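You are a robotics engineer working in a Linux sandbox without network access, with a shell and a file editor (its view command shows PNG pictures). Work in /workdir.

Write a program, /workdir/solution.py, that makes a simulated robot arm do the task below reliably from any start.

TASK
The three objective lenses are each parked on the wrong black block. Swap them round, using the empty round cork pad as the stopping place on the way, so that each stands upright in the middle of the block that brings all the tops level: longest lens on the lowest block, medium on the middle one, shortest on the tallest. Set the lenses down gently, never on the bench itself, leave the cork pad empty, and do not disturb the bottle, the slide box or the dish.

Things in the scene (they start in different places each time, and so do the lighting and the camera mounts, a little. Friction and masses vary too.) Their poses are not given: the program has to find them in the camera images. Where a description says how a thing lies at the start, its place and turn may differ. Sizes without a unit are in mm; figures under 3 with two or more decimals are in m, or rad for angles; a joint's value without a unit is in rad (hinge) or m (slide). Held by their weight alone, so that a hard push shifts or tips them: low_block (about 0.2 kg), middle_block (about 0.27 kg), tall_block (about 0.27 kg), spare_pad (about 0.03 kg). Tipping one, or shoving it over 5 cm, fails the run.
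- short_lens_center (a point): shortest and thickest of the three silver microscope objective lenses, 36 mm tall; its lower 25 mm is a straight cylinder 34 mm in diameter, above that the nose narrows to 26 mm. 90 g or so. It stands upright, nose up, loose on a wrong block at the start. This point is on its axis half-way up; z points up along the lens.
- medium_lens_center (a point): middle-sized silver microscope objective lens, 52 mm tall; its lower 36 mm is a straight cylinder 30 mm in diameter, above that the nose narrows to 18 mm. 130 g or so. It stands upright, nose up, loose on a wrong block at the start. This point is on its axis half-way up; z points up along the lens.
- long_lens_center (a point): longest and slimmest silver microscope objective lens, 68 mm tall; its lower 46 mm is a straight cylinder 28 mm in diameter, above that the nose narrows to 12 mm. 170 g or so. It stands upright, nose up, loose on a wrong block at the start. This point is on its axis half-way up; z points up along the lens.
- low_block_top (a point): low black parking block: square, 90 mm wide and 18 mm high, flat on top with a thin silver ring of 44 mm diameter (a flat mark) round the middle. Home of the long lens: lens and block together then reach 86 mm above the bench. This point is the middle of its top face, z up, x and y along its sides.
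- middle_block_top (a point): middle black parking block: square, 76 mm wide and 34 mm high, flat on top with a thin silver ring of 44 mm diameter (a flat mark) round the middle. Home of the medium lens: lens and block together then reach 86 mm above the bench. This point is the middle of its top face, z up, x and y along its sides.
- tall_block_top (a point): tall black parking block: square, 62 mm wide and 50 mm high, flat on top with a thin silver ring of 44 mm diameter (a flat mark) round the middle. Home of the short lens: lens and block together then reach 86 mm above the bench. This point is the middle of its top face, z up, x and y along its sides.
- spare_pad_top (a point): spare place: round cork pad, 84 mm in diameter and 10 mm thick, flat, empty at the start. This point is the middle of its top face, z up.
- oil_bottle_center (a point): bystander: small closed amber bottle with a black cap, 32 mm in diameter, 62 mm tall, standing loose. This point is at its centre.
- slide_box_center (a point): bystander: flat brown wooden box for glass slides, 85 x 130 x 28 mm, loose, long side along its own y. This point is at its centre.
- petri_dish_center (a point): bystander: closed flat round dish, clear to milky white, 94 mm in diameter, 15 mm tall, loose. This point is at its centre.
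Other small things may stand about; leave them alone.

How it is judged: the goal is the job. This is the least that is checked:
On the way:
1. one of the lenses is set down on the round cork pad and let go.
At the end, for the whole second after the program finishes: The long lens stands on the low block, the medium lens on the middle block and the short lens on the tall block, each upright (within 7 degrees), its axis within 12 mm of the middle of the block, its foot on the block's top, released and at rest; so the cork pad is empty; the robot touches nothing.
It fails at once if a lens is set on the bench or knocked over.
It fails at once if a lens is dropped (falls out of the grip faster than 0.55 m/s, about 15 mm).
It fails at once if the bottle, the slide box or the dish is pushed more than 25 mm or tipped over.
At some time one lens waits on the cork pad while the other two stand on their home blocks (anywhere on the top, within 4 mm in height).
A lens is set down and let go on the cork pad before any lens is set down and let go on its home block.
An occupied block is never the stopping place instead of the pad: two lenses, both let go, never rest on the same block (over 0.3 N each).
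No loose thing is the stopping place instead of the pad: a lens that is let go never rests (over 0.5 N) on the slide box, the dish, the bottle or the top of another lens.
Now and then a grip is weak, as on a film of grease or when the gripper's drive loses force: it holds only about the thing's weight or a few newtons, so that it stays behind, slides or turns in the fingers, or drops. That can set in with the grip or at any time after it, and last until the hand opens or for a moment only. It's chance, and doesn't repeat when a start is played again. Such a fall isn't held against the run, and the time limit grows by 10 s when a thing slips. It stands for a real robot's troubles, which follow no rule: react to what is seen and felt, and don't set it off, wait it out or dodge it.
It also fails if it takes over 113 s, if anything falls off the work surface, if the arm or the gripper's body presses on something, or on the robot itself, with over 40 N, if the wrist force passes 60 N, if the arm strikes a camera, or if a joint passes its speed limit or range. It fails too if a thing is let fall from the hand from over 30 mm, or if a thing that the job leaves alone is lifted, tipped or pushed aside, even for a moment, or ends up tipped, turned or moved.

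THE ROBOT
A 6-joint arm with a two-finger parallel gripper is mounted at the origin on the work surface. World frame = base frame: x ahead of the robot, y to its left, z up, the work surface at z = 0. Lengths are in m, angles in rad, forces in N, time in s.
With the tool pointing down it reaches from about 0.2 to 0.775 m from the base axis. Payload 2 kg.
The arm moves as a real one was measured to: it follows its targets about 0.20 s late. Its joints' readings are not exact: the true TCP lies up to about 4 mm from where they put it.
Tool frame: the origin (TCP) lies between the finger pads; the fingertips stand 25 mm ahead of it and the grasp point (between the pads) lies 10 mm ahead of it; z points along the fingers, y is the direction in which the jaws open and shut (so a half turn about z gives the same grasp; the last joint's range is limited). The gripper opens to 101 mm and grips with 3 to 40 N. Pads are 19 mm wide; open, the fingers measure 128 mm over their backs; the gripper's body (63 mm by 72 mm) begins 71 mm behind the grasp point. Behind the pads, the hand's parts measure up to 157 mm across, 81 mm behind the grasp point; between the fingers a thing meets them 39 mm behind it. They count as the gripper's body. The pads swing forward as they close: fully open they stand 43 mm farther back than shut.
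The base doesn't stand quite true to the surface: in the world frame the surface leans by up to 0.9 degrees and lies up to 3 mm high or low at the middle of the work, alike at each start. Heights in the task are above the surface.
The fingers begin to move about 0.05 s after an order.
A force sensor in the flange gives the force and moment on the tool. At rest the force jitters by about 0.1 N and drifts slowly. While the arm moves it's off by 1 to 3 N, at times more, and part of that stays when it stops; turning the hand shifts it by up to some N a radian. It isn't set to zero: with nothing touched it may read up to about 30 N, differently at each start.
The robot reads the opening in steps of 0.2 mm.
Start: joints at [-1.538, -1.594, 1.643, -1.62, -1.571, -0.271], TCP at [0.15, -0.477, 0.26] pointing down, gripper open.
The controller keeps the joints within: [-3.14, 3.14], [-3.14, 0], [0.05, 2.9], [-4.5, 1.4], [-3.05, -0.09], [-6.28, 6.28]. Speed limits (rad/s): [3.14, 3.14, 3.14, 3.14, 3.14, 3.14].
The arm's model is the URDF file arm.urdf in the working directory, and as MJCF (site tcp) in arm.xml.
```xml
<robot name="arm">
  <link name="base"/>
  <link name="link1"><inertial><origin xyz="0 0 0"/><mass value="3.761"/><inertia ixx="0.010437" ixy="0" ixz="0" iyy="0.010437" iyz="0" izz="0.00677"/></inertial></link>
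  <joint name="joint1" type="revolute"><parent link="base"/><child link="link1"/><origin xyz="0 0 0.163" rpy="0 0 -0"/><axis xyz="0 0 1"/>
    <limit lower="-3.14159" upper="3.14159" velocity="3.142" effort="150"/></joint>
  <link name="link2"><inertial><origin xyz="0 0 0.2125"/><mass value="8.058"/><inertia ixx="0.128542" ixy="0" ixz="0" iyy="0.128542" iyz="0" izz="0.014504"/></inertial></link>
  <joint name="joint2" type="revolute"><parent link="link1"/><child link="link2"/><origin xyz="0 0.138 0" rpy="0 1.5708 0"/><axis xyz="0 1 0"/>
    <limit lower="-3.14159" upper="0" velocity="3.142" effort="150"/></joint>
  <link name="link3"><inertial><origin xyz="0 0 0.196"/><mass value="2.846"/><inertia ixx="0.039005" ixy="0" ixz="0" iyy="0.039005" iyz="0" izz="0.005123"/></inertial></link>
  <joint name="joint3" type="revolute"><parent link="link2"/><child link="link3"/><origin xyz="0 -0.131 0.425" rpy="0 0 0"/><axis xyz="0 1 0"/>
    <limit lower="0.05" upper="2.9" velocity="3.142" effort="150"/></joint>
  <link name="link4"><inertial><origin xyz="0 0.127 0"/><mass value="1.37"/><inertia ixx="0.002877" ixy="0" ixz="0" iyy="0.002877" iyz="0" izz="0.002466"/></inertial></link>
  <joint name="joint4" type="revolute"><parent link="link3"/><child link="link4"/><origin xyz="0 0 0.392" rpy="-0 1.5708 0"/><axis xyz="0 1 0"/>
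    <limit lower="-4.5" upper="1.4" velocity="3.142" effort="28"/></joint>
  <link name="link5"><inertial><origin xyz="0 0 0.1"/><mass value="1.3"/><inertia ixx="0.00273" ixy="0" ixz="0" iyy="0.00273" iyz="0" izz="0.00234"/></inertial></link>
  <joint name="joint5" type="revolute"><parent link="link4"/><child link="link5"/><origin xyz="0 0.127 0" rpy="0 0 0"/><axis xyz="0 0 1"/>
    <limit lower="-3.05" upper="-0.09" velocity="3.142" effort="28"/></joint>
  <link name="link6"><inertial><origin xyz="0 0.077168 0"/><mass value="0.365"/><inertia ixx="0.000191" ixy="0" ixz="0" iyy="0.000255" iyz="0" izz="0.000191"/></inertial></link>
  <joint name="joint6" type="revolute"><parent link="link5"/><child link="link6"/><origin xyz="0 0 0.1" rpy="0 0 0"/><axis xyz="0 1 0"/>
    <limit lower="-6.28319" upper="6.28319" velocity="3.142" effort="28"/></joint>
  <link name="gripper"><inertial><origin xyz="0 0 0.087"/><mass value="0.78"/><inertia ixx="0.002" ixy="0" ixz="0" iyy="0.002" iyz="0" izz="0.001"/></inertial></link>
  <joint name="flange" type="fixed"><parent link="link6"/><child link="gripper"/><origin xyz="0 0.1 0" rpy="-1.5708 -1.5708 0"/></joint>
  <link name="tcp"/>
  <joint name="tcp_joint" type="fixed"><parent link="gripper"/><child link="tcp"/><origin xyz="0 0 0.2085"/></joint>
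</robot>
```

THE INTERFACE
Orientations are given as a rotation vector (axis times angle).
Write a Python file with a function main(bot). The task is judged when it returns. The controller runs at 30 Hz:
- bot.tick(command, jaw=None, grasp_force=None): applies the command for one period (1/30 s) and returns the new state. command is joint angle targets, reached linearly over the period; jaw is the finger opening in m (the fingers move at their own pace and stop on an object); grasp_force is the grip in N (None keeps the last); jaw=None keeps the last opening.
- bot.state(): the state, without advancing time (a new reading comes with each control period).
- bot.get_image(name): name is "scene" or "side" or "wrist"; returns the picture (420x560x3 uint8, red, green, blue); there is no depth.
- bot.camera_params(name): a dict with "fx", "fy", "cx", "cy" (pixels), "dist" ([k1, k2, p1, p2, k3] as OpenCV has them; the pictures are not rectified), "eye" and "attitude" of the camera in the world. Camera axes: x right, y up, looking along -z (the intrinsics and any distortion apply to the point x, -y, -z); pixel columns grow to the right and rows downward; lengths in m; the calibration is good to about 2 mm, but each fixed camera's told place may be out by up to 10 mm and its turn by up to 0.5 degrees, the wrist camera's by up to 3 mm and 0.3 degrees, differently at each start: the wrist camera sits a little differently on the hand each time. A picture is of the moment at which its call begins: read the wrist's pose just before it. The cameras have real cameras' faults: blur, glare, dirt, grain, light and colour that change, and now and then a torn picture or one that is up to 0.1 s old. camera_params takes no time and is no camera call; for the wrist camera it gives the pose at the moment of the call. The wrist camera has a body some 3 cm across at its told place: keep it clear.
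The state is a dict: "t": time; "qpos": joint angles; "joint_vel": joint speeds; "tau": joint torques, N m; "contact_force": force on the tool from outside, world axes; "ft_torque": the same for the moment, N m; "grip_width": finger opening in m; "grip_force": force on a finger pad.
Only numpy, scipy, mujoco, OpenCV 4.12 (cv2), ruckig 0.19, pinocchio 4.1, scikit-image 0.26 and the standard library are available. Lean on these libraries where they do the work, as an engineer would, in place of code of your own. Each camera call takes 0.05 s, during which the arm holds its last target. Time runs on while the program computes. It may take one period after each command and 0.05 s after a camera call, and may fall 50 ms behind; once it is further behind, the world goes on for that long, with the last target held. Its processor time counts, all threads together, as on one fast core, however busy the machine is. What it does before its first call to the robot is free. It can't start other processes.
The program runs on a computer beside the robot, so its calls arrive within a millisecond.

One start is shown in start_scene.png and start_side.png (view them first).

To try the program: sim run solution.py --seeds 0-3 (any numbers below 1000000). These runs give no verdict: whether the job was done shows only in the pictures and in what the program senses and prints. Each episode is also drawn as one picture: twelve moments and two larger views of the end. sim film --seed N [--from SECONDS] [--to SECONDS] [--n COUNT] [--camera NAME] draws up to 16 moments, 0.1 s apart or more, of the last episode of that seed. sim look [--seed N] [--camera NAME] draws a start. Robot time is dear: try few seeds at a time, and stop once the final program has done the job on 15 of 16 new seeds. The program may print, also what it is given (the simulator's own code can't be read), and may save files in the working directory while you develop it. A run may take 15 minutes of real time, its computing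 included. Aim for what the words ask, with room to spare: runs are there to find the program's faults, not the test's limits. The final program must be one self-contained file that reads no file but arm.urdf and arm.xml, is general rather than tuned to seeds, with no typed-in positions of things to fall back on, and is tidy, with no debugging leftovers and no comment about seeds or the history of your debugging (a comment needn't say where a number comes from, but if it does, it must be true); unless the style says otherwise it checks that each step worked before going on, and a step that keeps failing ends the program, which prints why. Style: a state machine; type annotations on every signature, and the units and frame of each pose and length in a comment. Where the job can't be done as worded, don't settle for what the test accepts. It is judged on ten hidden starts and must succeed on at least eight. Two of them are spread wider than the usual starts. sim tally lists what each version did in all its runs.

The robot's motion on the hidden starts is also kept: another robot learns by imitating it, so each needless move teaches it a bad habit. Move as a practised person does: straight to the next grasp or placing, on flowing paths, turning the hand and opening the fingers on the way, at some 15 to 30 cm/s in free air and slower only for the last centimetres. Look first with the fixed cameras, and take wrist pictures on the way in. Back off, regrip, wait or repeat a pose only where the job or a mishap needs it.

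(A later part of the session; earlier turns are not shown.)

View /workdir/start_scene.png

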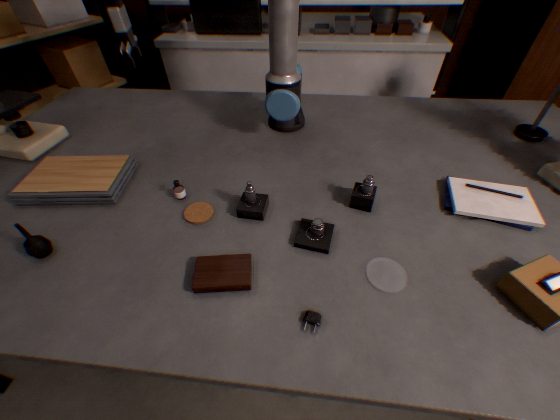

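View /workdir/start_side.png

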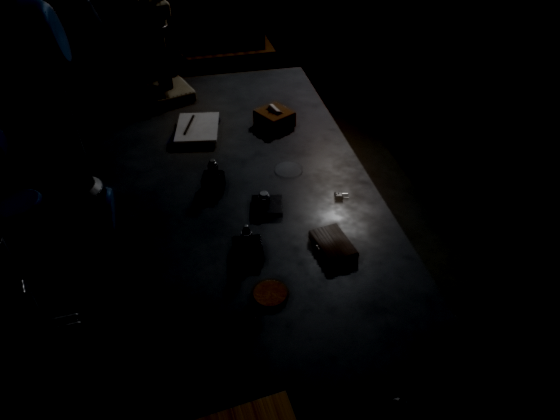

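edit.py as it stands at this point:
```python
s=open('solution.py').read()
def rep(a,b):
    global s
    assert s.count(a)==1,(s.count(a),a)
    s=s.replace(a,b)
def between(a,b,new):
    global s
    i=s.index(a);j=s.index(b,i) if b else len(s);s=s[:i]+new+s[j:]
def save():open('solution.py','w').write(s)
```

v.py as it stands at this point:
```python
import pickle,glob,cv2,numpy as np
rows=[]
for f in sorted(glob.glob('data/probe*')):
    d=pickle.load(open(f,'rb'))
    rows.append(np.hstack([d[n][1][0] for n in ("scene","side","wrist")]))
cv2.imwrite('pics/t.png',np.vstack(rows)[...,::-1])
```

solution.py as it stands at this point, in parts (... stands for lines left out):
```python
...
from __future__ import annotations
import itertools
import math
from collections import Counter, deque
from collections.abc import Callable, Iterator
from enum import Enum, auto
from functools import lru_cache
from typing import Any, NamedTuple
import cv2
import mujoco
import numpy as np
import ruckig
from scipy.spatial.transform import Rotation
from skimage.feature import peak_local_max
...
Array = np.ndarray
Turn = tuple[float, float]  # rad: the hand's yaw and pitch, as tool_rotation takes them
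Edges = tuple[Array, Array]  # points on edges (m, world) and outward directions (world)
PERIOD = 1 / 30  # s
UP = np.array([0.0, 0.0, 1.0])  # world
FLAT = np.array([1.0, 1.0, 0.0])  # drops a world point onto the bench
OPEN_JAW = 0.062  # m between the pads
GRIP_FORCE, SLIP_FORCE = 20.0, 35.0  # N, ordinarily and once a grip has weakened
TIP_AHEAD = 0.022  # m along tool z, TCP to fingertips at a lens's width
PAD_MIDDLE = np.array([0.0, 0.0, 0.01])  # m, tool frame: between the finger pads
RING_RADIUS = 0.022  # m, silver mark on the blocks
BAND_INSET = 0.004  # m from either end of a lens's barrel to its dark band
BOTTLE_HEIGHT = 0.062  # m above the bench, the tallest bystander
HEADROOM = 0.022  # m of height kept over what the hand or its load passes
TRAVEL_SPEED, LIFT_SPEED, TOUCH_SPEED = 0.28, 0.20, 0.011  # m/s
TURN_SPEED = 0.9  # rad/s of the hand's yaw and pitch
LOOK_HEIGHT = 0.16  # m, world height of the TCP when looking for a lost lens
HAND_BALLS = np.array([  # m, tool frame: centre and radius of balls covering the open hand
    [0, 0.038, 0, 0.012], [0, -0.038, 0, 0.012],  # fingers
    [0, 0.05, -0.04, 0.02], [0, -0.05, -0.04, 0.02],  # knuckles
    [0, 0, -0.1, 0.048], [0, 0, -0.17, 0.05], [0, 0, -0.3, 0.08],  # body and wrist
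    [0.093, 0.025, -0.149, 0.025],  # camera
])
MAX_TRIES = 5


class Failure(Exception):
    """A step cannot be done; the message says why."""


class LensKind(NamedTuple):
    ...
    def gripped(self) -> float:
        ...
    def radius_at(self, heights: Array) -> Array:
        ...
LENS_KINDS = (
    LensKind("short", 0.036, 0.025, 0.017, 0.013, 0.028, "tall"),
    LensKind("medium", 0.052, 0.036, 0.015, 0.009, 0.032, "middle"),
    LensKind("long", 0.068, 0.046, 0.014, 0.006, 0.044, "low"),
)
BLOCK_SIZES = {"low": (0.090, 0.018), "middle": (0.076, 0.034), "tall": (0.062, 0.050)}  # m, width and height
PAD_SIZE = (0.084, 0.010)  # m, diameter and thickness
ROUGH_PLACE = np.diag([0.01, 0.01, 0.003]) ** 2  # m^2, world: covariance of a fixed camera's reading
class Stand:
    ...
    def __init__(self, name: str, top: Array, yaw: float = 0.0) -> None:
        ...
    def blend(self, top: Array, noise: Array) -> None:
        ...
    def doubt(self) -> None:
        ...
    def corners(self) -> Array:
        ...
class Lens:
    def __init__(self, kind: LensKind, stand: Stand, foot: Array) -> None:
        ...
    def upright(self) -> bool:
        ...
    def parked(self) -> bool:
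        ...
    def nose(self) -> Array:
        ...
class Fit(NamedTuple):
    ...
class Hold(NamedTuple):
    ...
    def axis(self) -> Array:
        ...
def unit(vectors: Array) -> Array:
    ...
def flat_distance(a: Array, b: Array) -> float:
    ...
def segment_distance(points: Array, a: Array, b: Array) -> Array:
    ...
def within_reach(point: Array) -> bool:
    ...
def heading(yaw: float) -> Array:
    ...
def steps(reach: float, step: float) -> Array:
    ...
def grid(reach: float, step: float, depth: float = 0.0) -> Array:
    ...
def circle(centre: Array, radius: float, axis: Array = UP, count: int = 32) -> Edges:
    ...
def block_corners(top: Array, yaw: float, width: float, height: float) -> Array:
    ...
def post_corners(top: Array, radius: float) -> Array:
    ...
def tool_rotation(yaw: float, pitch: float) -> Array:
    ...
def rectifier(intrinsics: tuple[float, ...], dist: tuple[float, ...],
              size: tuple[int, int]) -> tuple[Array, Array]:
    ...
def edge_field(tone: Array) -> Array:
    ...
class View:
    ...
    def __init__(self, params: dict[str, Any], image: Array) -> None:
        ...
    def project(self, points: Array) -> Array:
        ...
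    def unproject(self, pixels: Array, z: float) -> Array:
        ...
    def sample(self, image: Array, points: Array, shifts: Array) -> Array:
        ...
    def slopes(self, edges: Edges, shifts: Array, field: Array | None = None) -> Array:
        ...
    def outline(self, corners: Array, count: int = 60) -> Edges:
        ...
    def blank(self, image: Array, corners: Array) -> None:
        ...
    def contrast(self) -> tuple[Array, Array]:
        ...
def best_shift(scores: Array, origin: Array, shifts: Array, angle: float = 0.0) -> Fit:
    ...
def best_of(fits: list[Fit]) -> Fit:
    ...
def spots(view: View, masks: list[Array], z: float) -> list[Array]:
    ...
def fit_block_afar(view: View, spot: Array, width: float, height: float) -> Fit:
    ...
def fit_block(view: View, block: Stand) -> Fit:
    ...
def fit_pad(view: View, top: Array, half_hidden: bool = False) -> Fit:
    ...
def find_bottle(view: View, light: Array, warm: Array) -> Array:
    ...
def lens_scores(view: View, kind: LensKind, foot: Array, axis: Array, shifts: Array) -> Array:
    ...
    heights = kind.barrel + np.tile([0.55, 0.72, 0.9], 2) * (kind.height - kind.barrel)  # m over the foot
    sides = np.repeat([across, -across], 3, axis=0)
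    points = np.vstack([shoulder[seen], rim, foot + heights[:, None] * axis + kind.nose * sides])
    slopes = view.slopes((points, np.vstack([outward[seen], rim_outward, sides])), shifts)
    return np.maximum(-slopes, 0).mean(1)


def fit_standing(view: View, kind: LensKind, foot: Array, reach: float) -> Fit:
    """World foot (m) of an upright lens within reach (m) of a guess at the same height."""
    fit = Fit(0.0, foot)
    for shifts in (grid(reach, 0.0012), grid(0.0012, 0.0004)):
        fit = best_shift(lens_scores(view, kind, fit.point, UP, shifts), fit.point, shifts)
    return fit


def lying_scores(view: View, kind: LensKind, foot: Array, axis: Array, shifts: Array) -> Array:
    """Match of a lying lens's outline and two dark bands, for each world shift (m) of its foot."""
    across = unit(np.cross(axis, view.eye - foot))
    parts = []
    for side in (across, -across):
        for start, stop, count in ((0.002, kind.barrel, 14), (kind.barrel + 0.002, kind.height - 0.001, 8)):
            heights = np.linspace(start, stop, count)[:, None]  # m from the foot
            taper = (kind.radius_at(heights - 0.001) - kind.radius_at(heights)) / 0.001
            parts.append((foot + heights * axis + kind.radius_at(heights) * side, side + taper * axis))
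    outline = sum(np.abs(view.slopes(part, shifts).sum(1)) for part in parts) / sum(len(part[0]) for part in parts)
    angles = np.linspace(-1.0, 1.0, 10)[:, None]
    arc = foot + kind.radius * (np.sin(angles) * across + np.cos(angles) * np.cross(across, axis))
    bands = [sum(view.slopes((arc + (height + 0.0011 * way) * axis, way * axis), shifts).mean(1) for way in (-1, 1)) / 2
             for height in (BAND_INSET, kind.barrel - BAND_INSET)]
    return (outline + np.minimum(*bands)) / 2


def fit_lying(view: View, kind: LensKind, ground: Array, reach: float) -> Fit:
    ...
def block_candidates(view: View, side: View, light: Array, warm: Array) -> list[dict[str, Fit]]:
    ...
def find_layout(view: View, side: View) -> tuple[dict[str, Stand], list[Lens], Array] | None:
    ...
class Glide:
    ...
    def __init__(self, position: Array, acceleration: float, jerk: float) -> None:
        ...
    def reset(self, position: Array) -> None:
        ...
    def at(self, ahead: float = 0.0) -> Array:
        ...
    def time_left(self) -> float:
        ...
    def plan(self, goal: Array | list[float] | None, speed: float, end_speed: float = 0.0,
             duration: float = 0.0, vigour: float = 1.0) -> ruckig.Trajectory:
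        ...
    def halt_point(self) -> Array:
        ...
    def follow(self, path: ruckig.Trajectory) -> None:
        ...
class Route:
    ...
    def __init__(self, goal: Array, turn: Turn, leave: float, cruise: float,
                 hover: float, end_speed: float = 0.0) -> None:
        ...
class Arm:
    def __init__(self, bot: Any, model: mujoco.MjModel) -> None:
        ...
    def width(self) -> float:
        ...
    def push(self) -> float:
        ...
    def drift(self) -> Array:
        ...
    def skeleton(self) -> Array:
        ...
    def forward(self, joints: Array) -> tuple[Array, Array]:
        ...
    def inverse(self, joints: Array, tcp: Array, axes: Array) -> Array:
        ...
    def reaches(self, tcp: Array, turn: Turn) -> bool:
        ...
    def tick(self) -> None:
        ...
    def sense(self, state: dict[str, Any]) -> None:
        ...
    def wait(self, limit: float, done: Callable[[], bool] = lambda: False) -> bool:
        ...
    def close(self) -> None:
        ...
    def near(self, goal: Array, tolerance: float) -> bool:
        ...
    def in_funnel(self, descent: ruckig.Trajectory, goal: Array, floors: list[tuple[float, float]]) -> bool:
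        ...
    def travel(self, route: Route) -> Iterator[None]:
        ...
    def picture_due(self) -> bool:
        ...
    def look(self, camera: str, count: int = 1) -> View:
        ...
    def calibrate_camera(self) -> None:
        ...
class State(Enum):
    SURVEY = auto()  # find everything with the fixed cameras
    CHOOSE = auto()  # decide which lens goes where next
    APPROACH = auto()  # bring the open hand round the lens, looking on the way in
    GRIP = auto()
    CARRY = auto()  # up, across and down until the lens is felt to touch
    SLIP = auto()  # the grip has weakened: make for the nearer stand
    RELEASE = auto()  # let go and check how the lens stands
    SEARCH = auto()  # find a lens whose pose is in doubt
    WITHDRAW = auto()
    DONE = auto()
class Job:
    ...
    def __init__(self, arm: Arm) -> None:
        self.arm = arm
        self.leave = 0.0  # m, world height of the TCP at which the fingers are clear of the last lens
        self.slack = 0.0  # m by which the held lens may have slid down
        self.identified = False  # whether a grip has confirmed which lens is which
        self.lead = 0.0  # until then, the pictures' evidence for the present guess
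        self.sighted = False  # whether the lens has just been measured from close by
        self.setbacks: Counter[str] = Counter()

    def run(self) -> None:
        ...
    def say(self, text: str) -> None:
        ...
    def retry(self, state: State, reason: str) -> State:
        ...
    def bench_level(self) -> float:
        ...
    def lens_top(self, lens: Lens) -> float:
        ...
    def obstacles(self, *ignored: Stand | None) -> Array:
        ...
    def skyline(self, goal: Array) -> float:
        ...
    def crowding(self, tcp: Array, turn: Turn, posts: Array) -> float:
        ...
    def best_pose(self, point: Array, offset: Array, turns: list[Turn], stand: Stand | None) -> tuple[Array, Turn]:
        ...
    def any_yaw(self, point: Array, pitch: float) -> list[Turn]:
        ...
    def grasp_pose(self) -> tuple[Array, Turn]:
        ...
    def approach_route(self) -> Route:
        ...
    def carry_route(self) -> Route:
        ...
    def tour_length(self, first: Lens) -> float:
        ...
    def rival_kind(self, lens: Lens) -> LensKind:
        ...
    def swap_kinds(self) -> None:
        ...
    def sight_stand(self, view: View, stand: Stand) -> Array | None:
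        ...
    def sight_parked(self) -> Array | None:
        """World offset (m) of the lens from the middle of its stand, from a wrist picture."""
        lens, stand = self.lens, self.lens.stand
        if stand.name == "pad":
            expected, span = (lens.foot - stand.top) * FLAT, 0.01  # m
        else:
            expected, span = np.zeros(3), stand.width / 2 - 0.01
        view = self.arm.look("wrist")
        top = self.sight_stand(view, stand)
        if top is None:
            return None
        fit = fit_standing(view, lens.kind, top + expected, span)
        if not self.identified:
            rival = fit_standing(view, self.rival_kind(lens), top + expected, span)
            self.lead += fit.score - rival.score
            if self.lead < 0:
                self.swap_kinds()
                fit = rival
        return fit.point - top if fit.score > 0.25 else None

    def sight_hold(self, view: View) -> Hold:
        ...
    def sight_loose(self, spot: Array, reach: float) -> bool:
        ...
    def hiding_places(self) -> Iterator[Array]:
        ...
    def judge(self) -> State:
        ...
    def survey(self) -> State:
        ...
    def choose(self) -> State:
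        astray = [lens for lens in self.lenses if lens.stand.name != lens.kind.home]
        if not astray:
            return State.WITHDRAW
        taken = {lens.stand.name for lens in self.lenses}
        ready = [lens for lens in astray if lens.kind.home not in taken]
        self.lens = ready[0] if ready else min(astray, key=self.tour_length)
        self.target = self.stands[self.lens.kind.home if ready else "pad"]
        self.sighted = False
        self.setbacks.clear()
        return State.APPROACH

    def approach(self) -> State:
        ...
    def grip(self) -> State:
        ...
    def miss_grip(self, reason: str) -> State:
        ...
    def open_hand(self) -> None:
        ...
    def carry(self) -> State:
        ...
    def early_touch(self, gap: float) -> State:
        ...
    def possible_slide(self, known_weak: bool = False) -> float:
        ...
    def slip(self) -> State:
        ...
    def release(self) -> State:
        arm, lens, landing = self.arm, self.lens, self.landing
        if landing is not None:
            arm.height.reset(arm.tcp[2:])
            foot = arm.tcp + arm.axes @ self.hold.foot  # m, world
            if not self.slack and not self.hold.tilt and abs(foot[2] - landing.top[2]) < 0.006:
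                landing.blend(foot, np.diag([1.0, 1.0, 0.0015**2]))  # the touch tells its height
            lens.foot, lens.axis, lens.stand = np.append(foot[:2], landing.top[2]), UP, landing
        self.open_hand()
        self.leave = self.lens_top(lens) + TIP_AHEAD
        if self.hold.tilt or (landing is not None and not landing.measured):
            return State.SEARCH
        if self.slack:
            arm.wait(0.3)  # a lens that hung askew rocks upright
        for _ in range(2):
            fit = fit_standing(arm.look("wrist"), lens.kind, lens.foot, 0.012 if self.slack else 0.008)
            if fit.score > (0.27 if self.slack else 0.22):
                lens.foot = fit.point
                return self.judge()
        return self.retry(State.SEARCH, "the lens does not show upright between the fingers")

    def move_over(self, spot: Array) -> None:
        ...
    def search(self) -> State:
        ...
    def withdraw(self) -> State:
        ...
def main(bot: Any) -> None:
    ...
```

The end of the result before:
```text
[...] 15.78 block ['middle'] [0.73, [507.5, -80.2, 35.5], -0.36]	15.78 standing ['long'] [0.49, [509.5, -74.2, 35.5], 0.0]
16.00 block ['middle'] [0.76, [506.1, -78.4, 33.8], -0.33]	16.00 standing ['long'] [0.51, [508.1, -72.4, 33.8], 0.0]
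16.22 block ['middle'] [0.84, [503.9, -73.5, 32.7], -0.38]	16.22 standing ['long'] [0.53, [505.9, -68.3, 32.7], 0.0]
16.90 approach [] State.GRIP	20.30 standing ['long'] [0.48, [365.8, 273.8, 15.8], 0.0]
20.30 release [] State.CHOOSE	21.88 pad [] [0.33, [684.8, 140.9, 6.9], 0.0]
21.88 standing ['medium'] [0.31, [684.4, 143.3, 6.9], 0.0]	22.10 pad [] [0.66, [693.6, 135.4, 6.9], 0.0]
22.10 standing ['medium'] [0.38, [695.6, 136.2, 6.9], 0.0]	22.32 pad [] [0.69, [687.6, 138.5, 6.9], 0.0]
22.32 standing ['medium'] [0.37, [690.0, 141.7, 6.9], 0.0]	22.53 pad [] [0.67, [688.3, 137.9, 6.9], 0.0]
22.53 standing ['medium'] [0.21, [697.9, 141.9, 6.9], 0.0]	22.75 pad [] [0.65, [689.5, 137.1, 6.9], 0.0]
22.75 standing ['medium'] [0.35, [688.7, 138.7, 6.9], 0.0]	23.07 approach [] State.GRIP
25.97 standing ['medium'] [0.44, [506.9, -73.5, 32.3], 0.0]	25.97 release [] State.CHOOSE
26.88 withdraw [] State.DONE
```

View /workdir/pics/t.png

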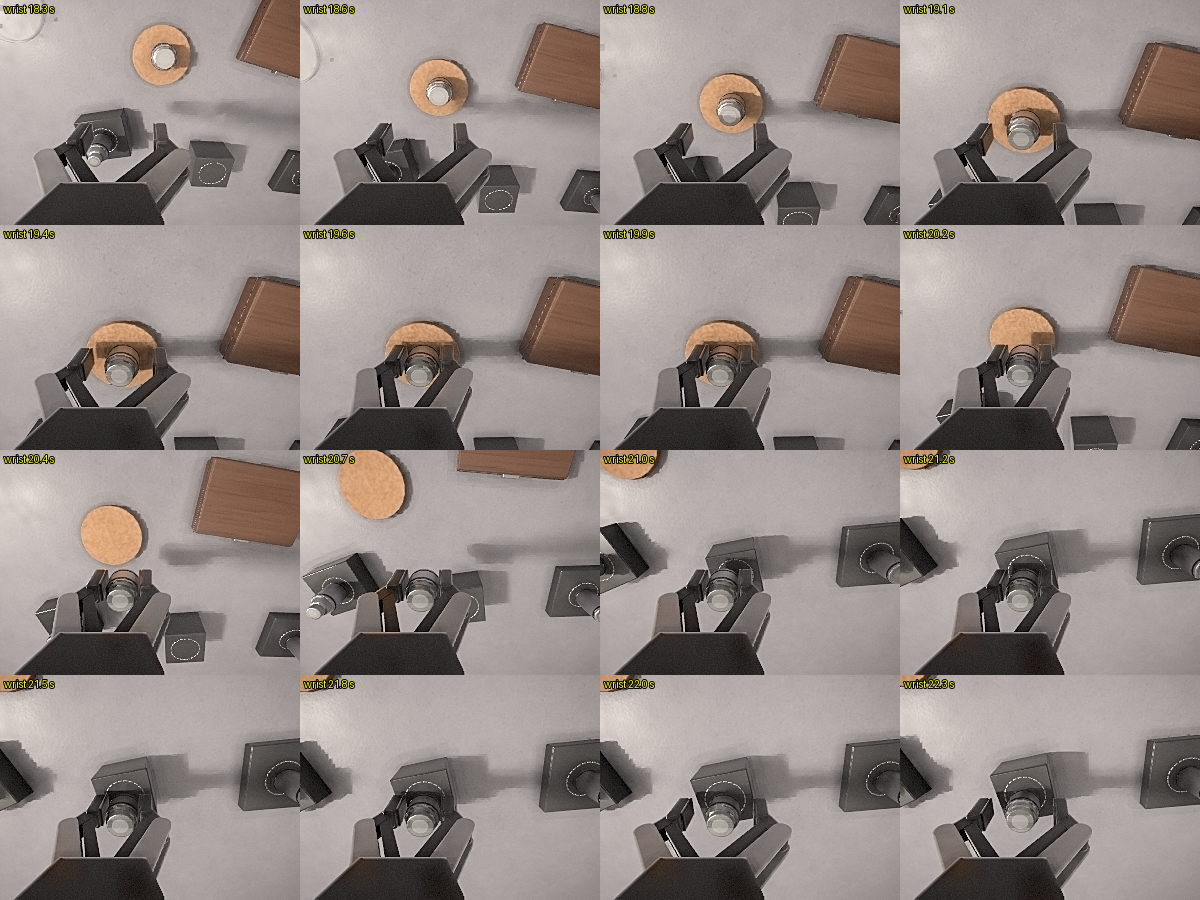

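```bash
cd /workdir; python - <<'E'
from edit import *
between("def fit_standing","def lying_scores",'''def fit_standing(view: View, kind: LensKind, foot: Array, reach: float, pull: float = 0.0) -> Fit:
    """World foot (m) of an upright lens within reach (m) of a guess; straying costs pull per m."""
    fit = Fit(0.0, foot)
    for shifts in (grid(reach, 0.0012), grid(0.0012, 0.0004)):
        stray = np.linalg.norm(fit.point + shifts - foot, axis=1)  # m
        fit = best_shift(lens_scores(view, kind, fit.point, UP, shifts) - pull * stray, fit.point, shifts)
    return fit._replace(score=fit.score + pull * flat_distance(fit.point, foot))


''')
rep("lens.foot, 0.012 if self.slack else 0.008)","lens.foot, 0.012, KNOWN_PULL)")
rep("expected, span = (lens.foot - stand.top) * FLAT, 0.01  # m","expected, span, pull = (lens.foot - stand.top) * FLAT, 0.01, KNOWN_PULL  # m, world; m")
rep("expected, span = np.zeros(3), stand.width / 2 - 0.01","expected, span, pull = np.zeros(3), stand.width / 2 - 0.01, 0.0")
rep("fit_standing(view, lens.kind, top + expected, span)","fit_standing(view, lens.kind, top + expected, span, pull)")
rep("MAX_TRIES = 5","KNOWN_PULL = 15.0  # score per m that a fit must gain to move a lens from where it was set down\nMAX_TRIES = 5")
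rep('''        self.sighted = False
        self.setbacks.clear()''','''        self.sighted = self.lens.stand.name == "pad" and self.lens.stand.measured  # where it was let go
        self.setbacks.clear()''')
rep("whether the lens has just been measured from close by","whether the lens's pose is already known from close by")
save()
E
md5sum solution.py; awk 'length>120' solution.py; sim run solution.py --seeds 6000-6007 --film | grep -v -e printed -e drawn
```

```text
d9e1041a1e2d507cb5892da762c1efec  solution.py
seed 6000: ran (26.45 s, 0.17 s of it while the program computed)
  peaks (forces smoothed over 0.04 s; joint_speed as a share of its limit): {'wrist_N': 10.89, 'joint_speed': 0.26}
      5.2 s  the grip on the long lens is slipping
      5.5 s  long lens has to be gripped again
      8.7 s  long lens stands on pad, 0.2 mm from the middle
     13.9 s  medium lens stands on middle, 1.8 mm from the middle
     19.0 s  short lens stands on tall, 2.2 mm from the middle
     24.2 s  long lens stands on low, 0.8 mm from the middle
     25.1 s  all three lenses are home
seed 6001: ran (23.82 s, 0.23 s of it while the program computed)
  peaks (forces smoothed over 0.04 s; joint_speed as a share of its limit): {'wrist_N': 9.31, 'joint_speed': 0.26}
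      6.3 s  short lens stands on pad, 1.5 mm from the middle
     11.3 s  long lens stands on low, 1.5 mm from the middle
     17.4 s  medium lens stands on middle, 1.0 mm from the middle
     21.7 s  short lens stands on tall, 0.4 mm from the middle
     22.5 s  all three lenses are home
seed 6002: ran (25.69 s, 0.21 s of it while the program computed)
  peaks (forces smoothed over 0.04 s; joint_speed as a share of its limit): {'wrist_N': 11.57, 'joint_speed': 0.29}
      6.9 s  short lens stands on pad, 0.8 mm from the middle
     13.6 s  long lens stands on low, 1.4 mm from the middle
     18.4 s  medium lens stands on middle, 0.5 mm from the middle
     23.5 s  short lens stands on tall, 0.5 mm from the middle
     24.4 s  all three lenses are home
seed 6003: ran (23.97 s, 0.25 s of it while the program computed)
  peaks (forces smoothed over 0.04 s; joint_speed as a share of its limit): {'wrist_N': 11.59, 'joint_speed': 0.23}
      6.4 s  medium lens stands on pad, 0.9 mm from the middle
     10.6 s  short lens stands on tall, 1.1 mm from the middle
     17.2 s  long lens stands on low, 1.0 mm from the middle
     21.8 s  medium lens stands on middle, 0.7 mm from the middle
     22.7 s  all three lenses are home
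seed 6004: ran (25.18 s, 0.3 s of it while the program computed)
  peaks (forces smoothed over 0.04 s; joint_speed as a share of its limit): {'wrist_N': 11.2, 'joint_speed': 0.19}
      7.3 s  long lens stands on pad, 0.8 mm from the middle
     12.9 s  medium lens stands on middle, 1.6 mm from the middle
     18.8 s  short lens stands on tall, 1.5 mm from the middle
     22.9 s  long lens stands on low, 0.8 mm from the middle
     23.9 s  all three lenses are home
seed 6005: ran (24.37 s, 0.28 s of it while the program computed)
  peaks (forces smoothed over 0.04 s; joint_speed as a share of its limit): {'wrist_N': 13.58, 'joint_speed': 0.19}
      6.4 s  medium lens stands on pad, 0.6 mm from the middle
     12.0 s  short lens stands on tall, 1.3 mm from the middle
     17.5 s  long lens stands on low, 1.4 mm from the middle
     22.1 s  medium lens stands on middle, 0.6 mm from the middle
     23.1 s  all three lenses are home
seed 6006: ran (24.99 s, 0.28 s of it while the program computed)
  peaks (forces smoothed over 0.04 s; joint_speed as a share of its limit): {'wrist_N': 21.13, 'joint_speed': 0.19}
      7.8 s  long lens stands on pad, 1.1 mm from the middle
     13.3 s  medium lens stands on middle, 2.3 mm from the middle
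     17.7 s  short lens stands on tall, 2.3 mm from the middle
     22.7 s  long lens stands on low, 3.1 mm from the middle
     23.7 s  all three lenses are home
seed 6007: ran (26.82 s, 0.18 s of it while the program computed)
  peaks (forces smoothed over 0.04 s; joint_speed as a share of its limit): {'wrist_N': 13.72, 'joint_speed': 0.23}
      3.5 s  the grip on the long lens is slipping
      3.9 s  long lens has to be gripped again
      7.5 s  long lens stands on pad, 0.6 mm from the middle
     12.9 s  medium lens stands on middle, 0.9 mm from the middle
     19.6 s  short lens stands on tall, 1.5 mm from the middle
     24.6 s  long lens stands on low, 0.8 mm from the middle
     25.5 s  all three lenses are home
8 run
```

```bash
cd /workdir; sim run solution.py --seeds 6008-6015 --film | grep -v -e printed -e drawn; python - <<'E'
import cv2,glob,numpy as np
A=[];B=[]
for s in range(6000,6016):
    im=cv2.imread(glob.glob(f'pics/film_*_{s}.png')[0])
    a=cv2.resize(np.hstack([im[60:190,45:255],im[510:640,945:1155]]),None,fx=1.15,fy=1.15,interpolation=2);b=cv2.resize(im[675:],(a.shape[1],181),interpolation=3)
    cv2.putText(a,str(s),(3,14),0,.5,(0,255,255),1);A.append(np.vstack([a,b]))
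    B.append(cv2.resize(im[765:1095,740:1000],None,fx=1.2,fy=1.2,interpolation=2))
cv2.imwrite('pics/t.png',np.vstack([np.hstack(A[i:i+4]) for i in range(0,16,4)]))
B+=[B[0]*0]*2;cv2.imwrite('pics/t2.png',np.vstack([np.hstack(B[i:i+6]) for i in range(0,18,6)]))
E
sim tally | tail -8; md5sum solution.py
```

View /workdir/pics/t.png

View /workdir/pics/t2.png

```text
seed 6008: ran (25.43 s, 0.23 s of it while the program computed)
  peaks (forces smoothed over 0.04 s; joint_speed as a share of its limit): {'wrist_N': 15.79, 'joint_speed': 0.19}
      7.0 s  medium lens stands on pad, 3.7 mm from the middle
     12.3 s  short lens stands on tall, 1.1 mm from the middle
     18.5 s  long lens stands on low, 1.4 mm from the middle
     23.2 s  medium lens stands on middle, 2.4 mm from the middle
     24.1 s  all three lenses are home
seed 6009: ran (28.41 s, 0.46 s of it while the program computed)
  peaks (forces smoothed over 0.04 s; joint_speed as a share of its limit): {'wrist_N': 13.32, 'joint_speed': 0.26}
      8.5 s  short lens stands on pad, 1.2 mm from the middle
     15.1 s  long lens stands on low, 0.5 mm from the middle
     20.7 s  medium lens stands on middle, 0.0 mm from the middle
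     26.3 s  short lens stands on tall, 0.6 mm from the middle
     27.1 s  all three lenses are home
seed 6010: ran (24.82 s, 0.24 s of it while the program computed)
  peaks (forces smoothed over 0.04 s; joint_speed as a share of its limit): {'wrist_N': 17.99, 'joint_speed': 0.18}
      7.5 s  long lens stands on pad, 2.5 mm from the middle
     13.1 s  medium lens stands on middle, 1.2 mm from the middle
     17.3 s  short lens stands on tall, 2.0 mm from the middle
     22.6 s  long lens stands on low, 2.3 mm from the middle
     23.5 s  all three lenses are home
seed 6011: ran (24.48 s, 0.33 s of it while the program computed)
  peaks (forces smoothed over 0.04 s; joint_speed as a share of its limit): {'wrist_N': 9.9, 'joint_speed': 0.21}
      5.9 s  long lens stands on pad, 2.0 mm from the middle
     11.9 s  medium lens stands on middle, 0.6 mm from the middle
     17.0 s  short lens stands on tall, 0.8 mm from the middle
     22.2 s  long lens stands on low, 0.5 mm from the middle
     23.2 s  all three lenses are home
seed 6012: ran (25.16 s, 0.21 s of it while the program computed)
  peaks (forces smoothed over 0.04 s; joint_speed as a share of its limit): {'wrist_N': 10.95, 'joint_speed': 0.19}
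      7.6 s  medium lens stands on pad, 4.5 mm from the middle
     12.3 s  short lens stands on tall, 0.9 mm from the middle
     18.9 s  long lens stands on low, 1.0 mm from the middle
     22.9 s  medium lens stands on middle, 0.4 mm from the middle
     23.9 s  all three lenses are home
seed 6013: ran (26.85 s, 0.28 s of it while the program computed)
  peaks (forces smoothed over 0.04 s; joint_speed as a share of its limit): {'wrist_N': 14.09, 'joint_speed': 0.21}
      6.2 s  medium lens stands on pad, 2.4 mm from the middle
     12.8 s  short lens stands on tall, 1.4 mm from the middle
     18.4 s  long lens stands on low, 1.9 mm from the middle
     21.6 s  the grip on the medium lens is slipping
     22.1 s  medium lens has to be gripped again
     24.6 s  medium lens stands on middle, 0.4 mm from the middle
     25.6 s  all three lenses are home
seed 6014: ran (25.72 s, 0.21 s of it while the program computed)
  peaks (forces smoothed over 0.04 s; joint_speed as a share of its limit): {'wrist_N': 12.6, 'joint_speed': 0.25}
      6.9 s  long lens stands on pad, 0.1 mm from the middle
     11.3 s  medium lens stands on middle, 0.6 mm from the middle
     18.0 s  short lens stands on tall, 1.6 mm from the middle
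     23.5 s  long lens stands on low, 0.4 mm from the middle
     24.4 s  all three lenses are home
seed 6015: ran (25.17 s, 0.14 s of it while the program computed)
  peaks (forces smoothed over 0.04 s; joint_speed as a share of its limit): {'wrist_N': 15.36, 'joint_speed': 0.21}
      6.2 s  medium lens stands on pad, 0.6 mm from the middle
      9.0 s  the grip on the short lens is slipping
      9.4 s  short lens has to be gripped again
     12.0 s  short lens stands on tall, 1.0 mm from the middle
     17.9 s  long lens stands on low, 0.7 mm from the middle
     23.0 s  medium lens stands on middle, 0.7 mm from the middle
     23.9 s  all three lenses are home
8 run
version 16, dev.py: 6 runs, on seeds 30-35; peak wrist force 18 N, highest fall 0 mm, largest shift of a thing to be left alone 0 mm
version 17, dev.py: 3 runs, on seeds 36-38; peak wrist force 14 N, highest fall 0 mm, largest shift of a thing to be left alone 0 mm
version 18, probe.py: 40 runs, on seeds 100-139; peak wrist force 0 N, highest fall 0 mm, largest shift of a thing to be left alone 0 mm
version 19, dev.py: 6 runs, on seeds 100,102,108,114,131,139; peak wrist force 16 N, highest fall 0 mm, largest shift of a thing to be left alone 0 mm
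version 20, dev.py: 1 runs, on seeds 3; peak wrist force 15 N, highest fall 112 mm, largest shift of a thing to be left alone 0 mm
version 21, solution.py: 8 runs, on seeds 5000-5007; peak wrist force 15 N, highest fall 0 mm, largest shift of a thing to be left alone 0 mm
version 22, dev.py: 3 runs, on seeds 5003,5005,5007; peak wrist force 14 N, highest fall 0 mm, largest shift of a thing to be left alone 0 mm
version 23, solution.py as it stands: 16 runs, on seeds 6000-6015; peak wrist force 21 N, highest fall 0 mm, largest shift of a thing to be left alone 0 mm
d9e1041a1e2d507cb5892da762c1efec  solution.py
```

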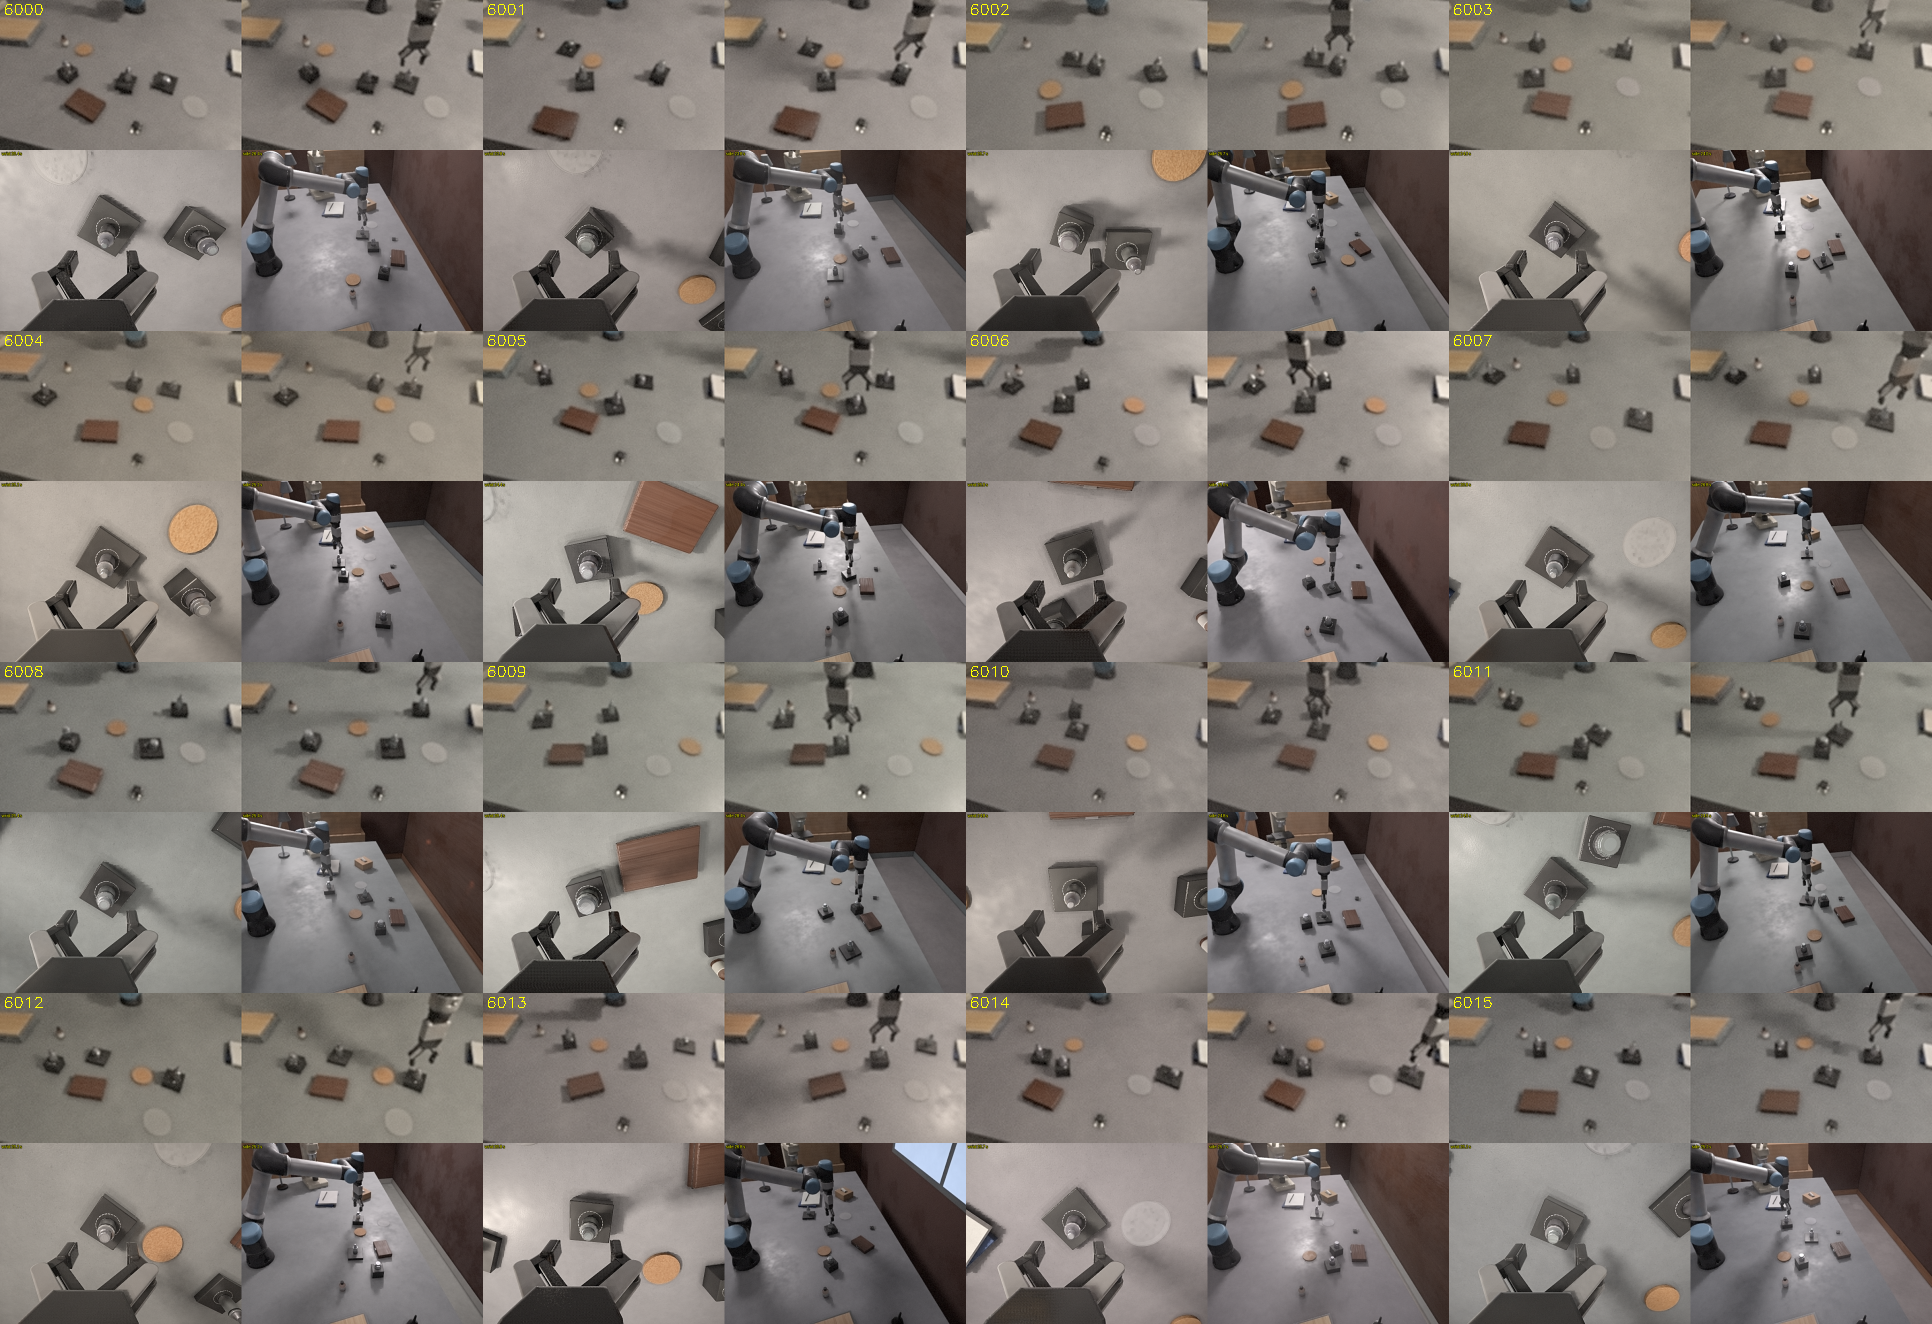

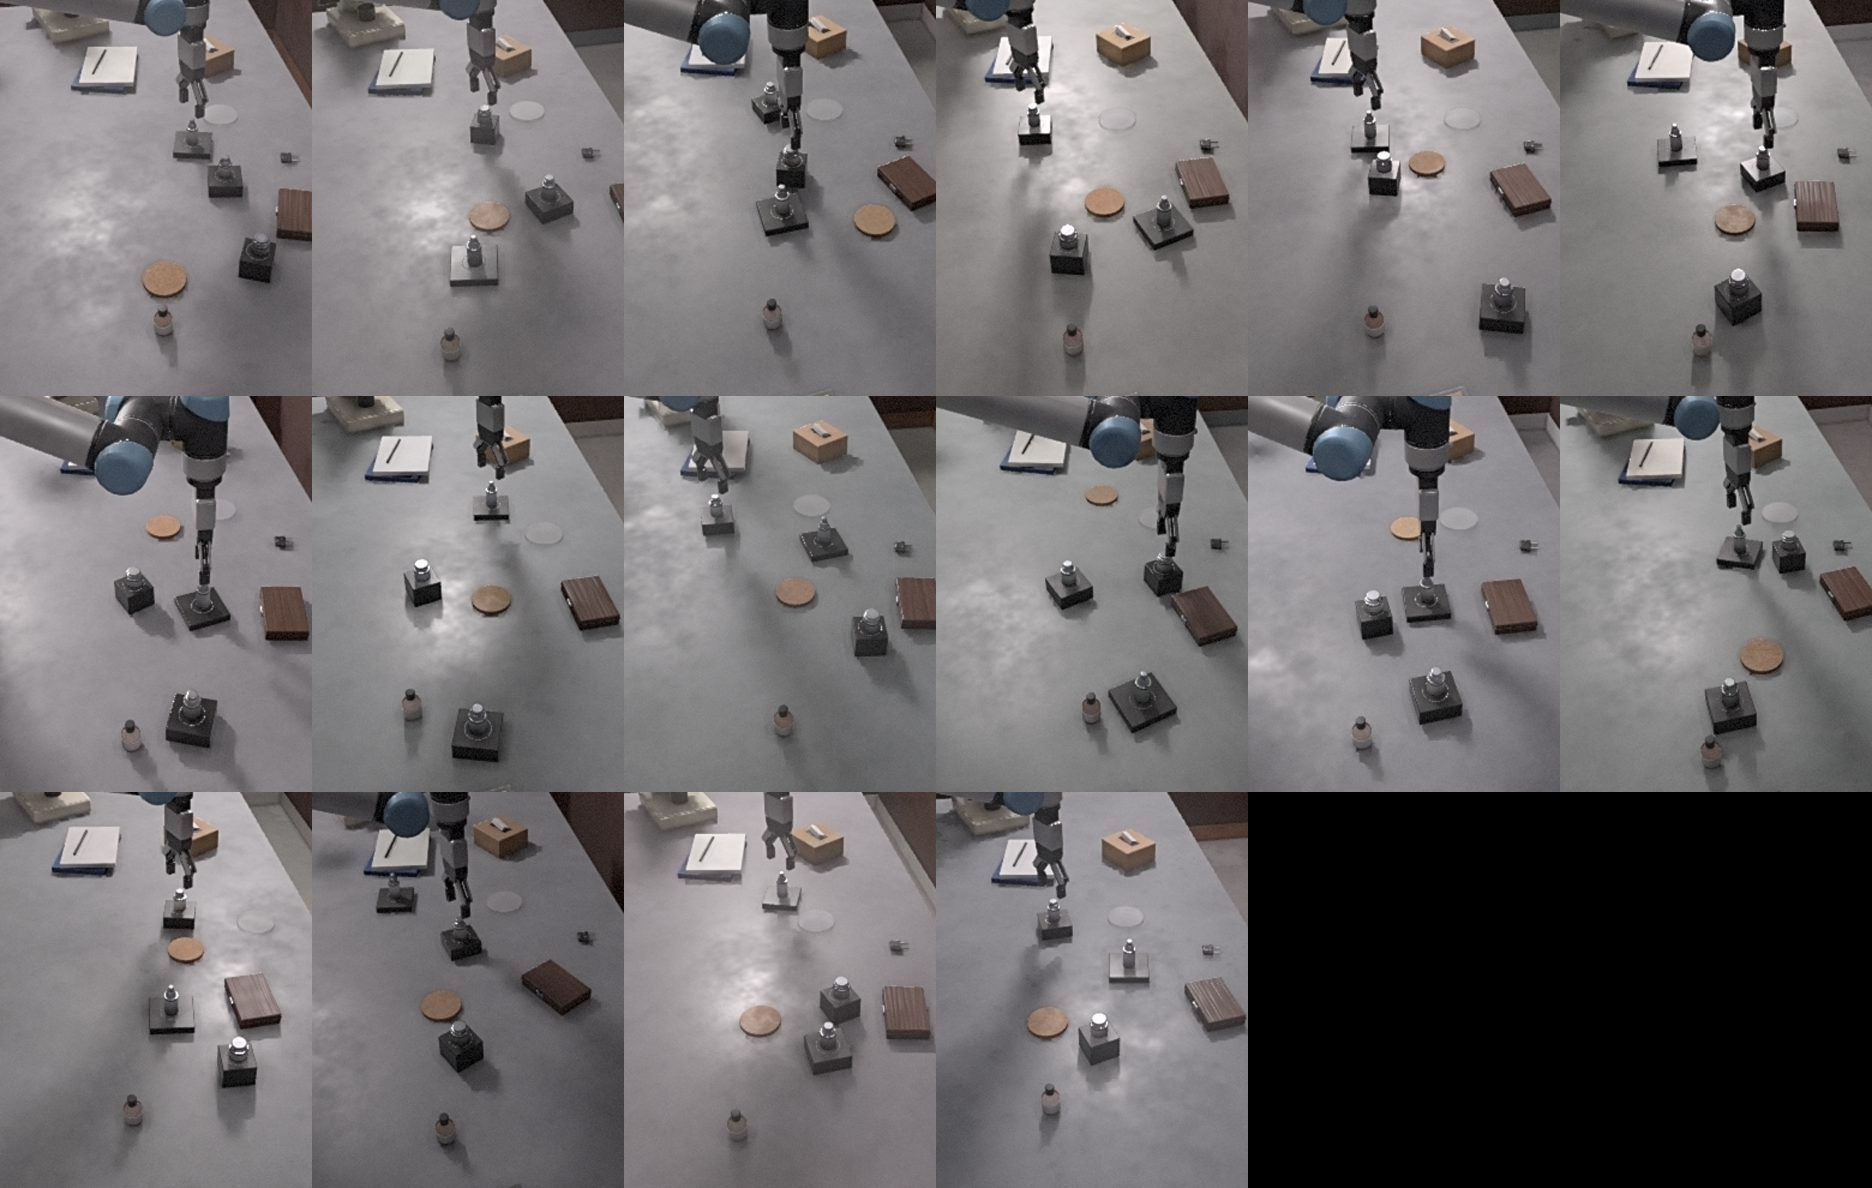

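```bash
cd /workdir; sim tally; mkdir -p dev; for f in *.py *.sh o.txt data; do [ $f = solution.py ] || mv $f dev/; done; rm -rf __pycache__; ls; md5sum solution.py
```

```text
versions 1-11: 53 runs
version 12, dev.py: 1 runs, on seeds 2; peak wrist force 13 N, highest fall 87 mm, largest shift of a thing to be left alone 0 mm
version 13, dev.py: 1 runs, on seeds 3; peak wrist force 9 N, highest fall 57 mm, largest shift of a thing to be left alone 0 mm
version 14, dev.py: 1 runs, on seeds 3; peak wrist force 9 N, highest fall 67 mm, largest shift of a thing to be left alone 0 mm
version 15, dev.py: 1 runs, on seeds 9; peak wrist force 8 N, highest fall 48 mm, largest shift of a thing to be left alone 0 mm
version 16, dev.py: 6 runs, on seeds 30-35; peak wrist force 18 N, highest fall 0 mm, largest shift of a thing to be left alone 0 mm
version 17, dev.py: 3 runs, on seeds 36-38; peak wrist force 14 N, highest fall 0 mm, largest shift of a thing to be left alone 0 mm
version 18, probe.py: 40 runs, on seeds 100-139; peak wrist force 0 N, highest fall 0 mm, largest shift of a thing to be left alone 0 mm
version 19, dev.py: 6 runs, on seeds 100,102,108,114,131,139; peak wrist force 16 N, highest fall 0 mm, largest shift of a thing to be left alone 0 mm
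version 20, dev.py: 1 runs, on seeds 3; peak wrist force 15 N, highest fall 112 mm, largest shift of a thing to be left alone 0 mm
version 21, solution.py: 8 runs, on seeds 5000-5007; peak wrist force 15 N, highest fall 0 mm, largest shift of a thing to be left alone 0 mm
version 22, dev.py: 3 runs, on seeds 5003,5005,5007; peak wrist force 14 N, highest fall 0 mm, largest shift of a thing to be left alone 0 mm
version 23, solution.py as it stands: 16 runs, on seeds 6000-6015; peak wrist force 21 N, highest fall 0 mm, largest shift of a thing to be left alone 0 mm
arm.urdf
arm.xml
dev
pics
solution.py
start_scene.png
start_side.png
d9e1041a1e2d507cb5892da762c1efec  solution.py
```

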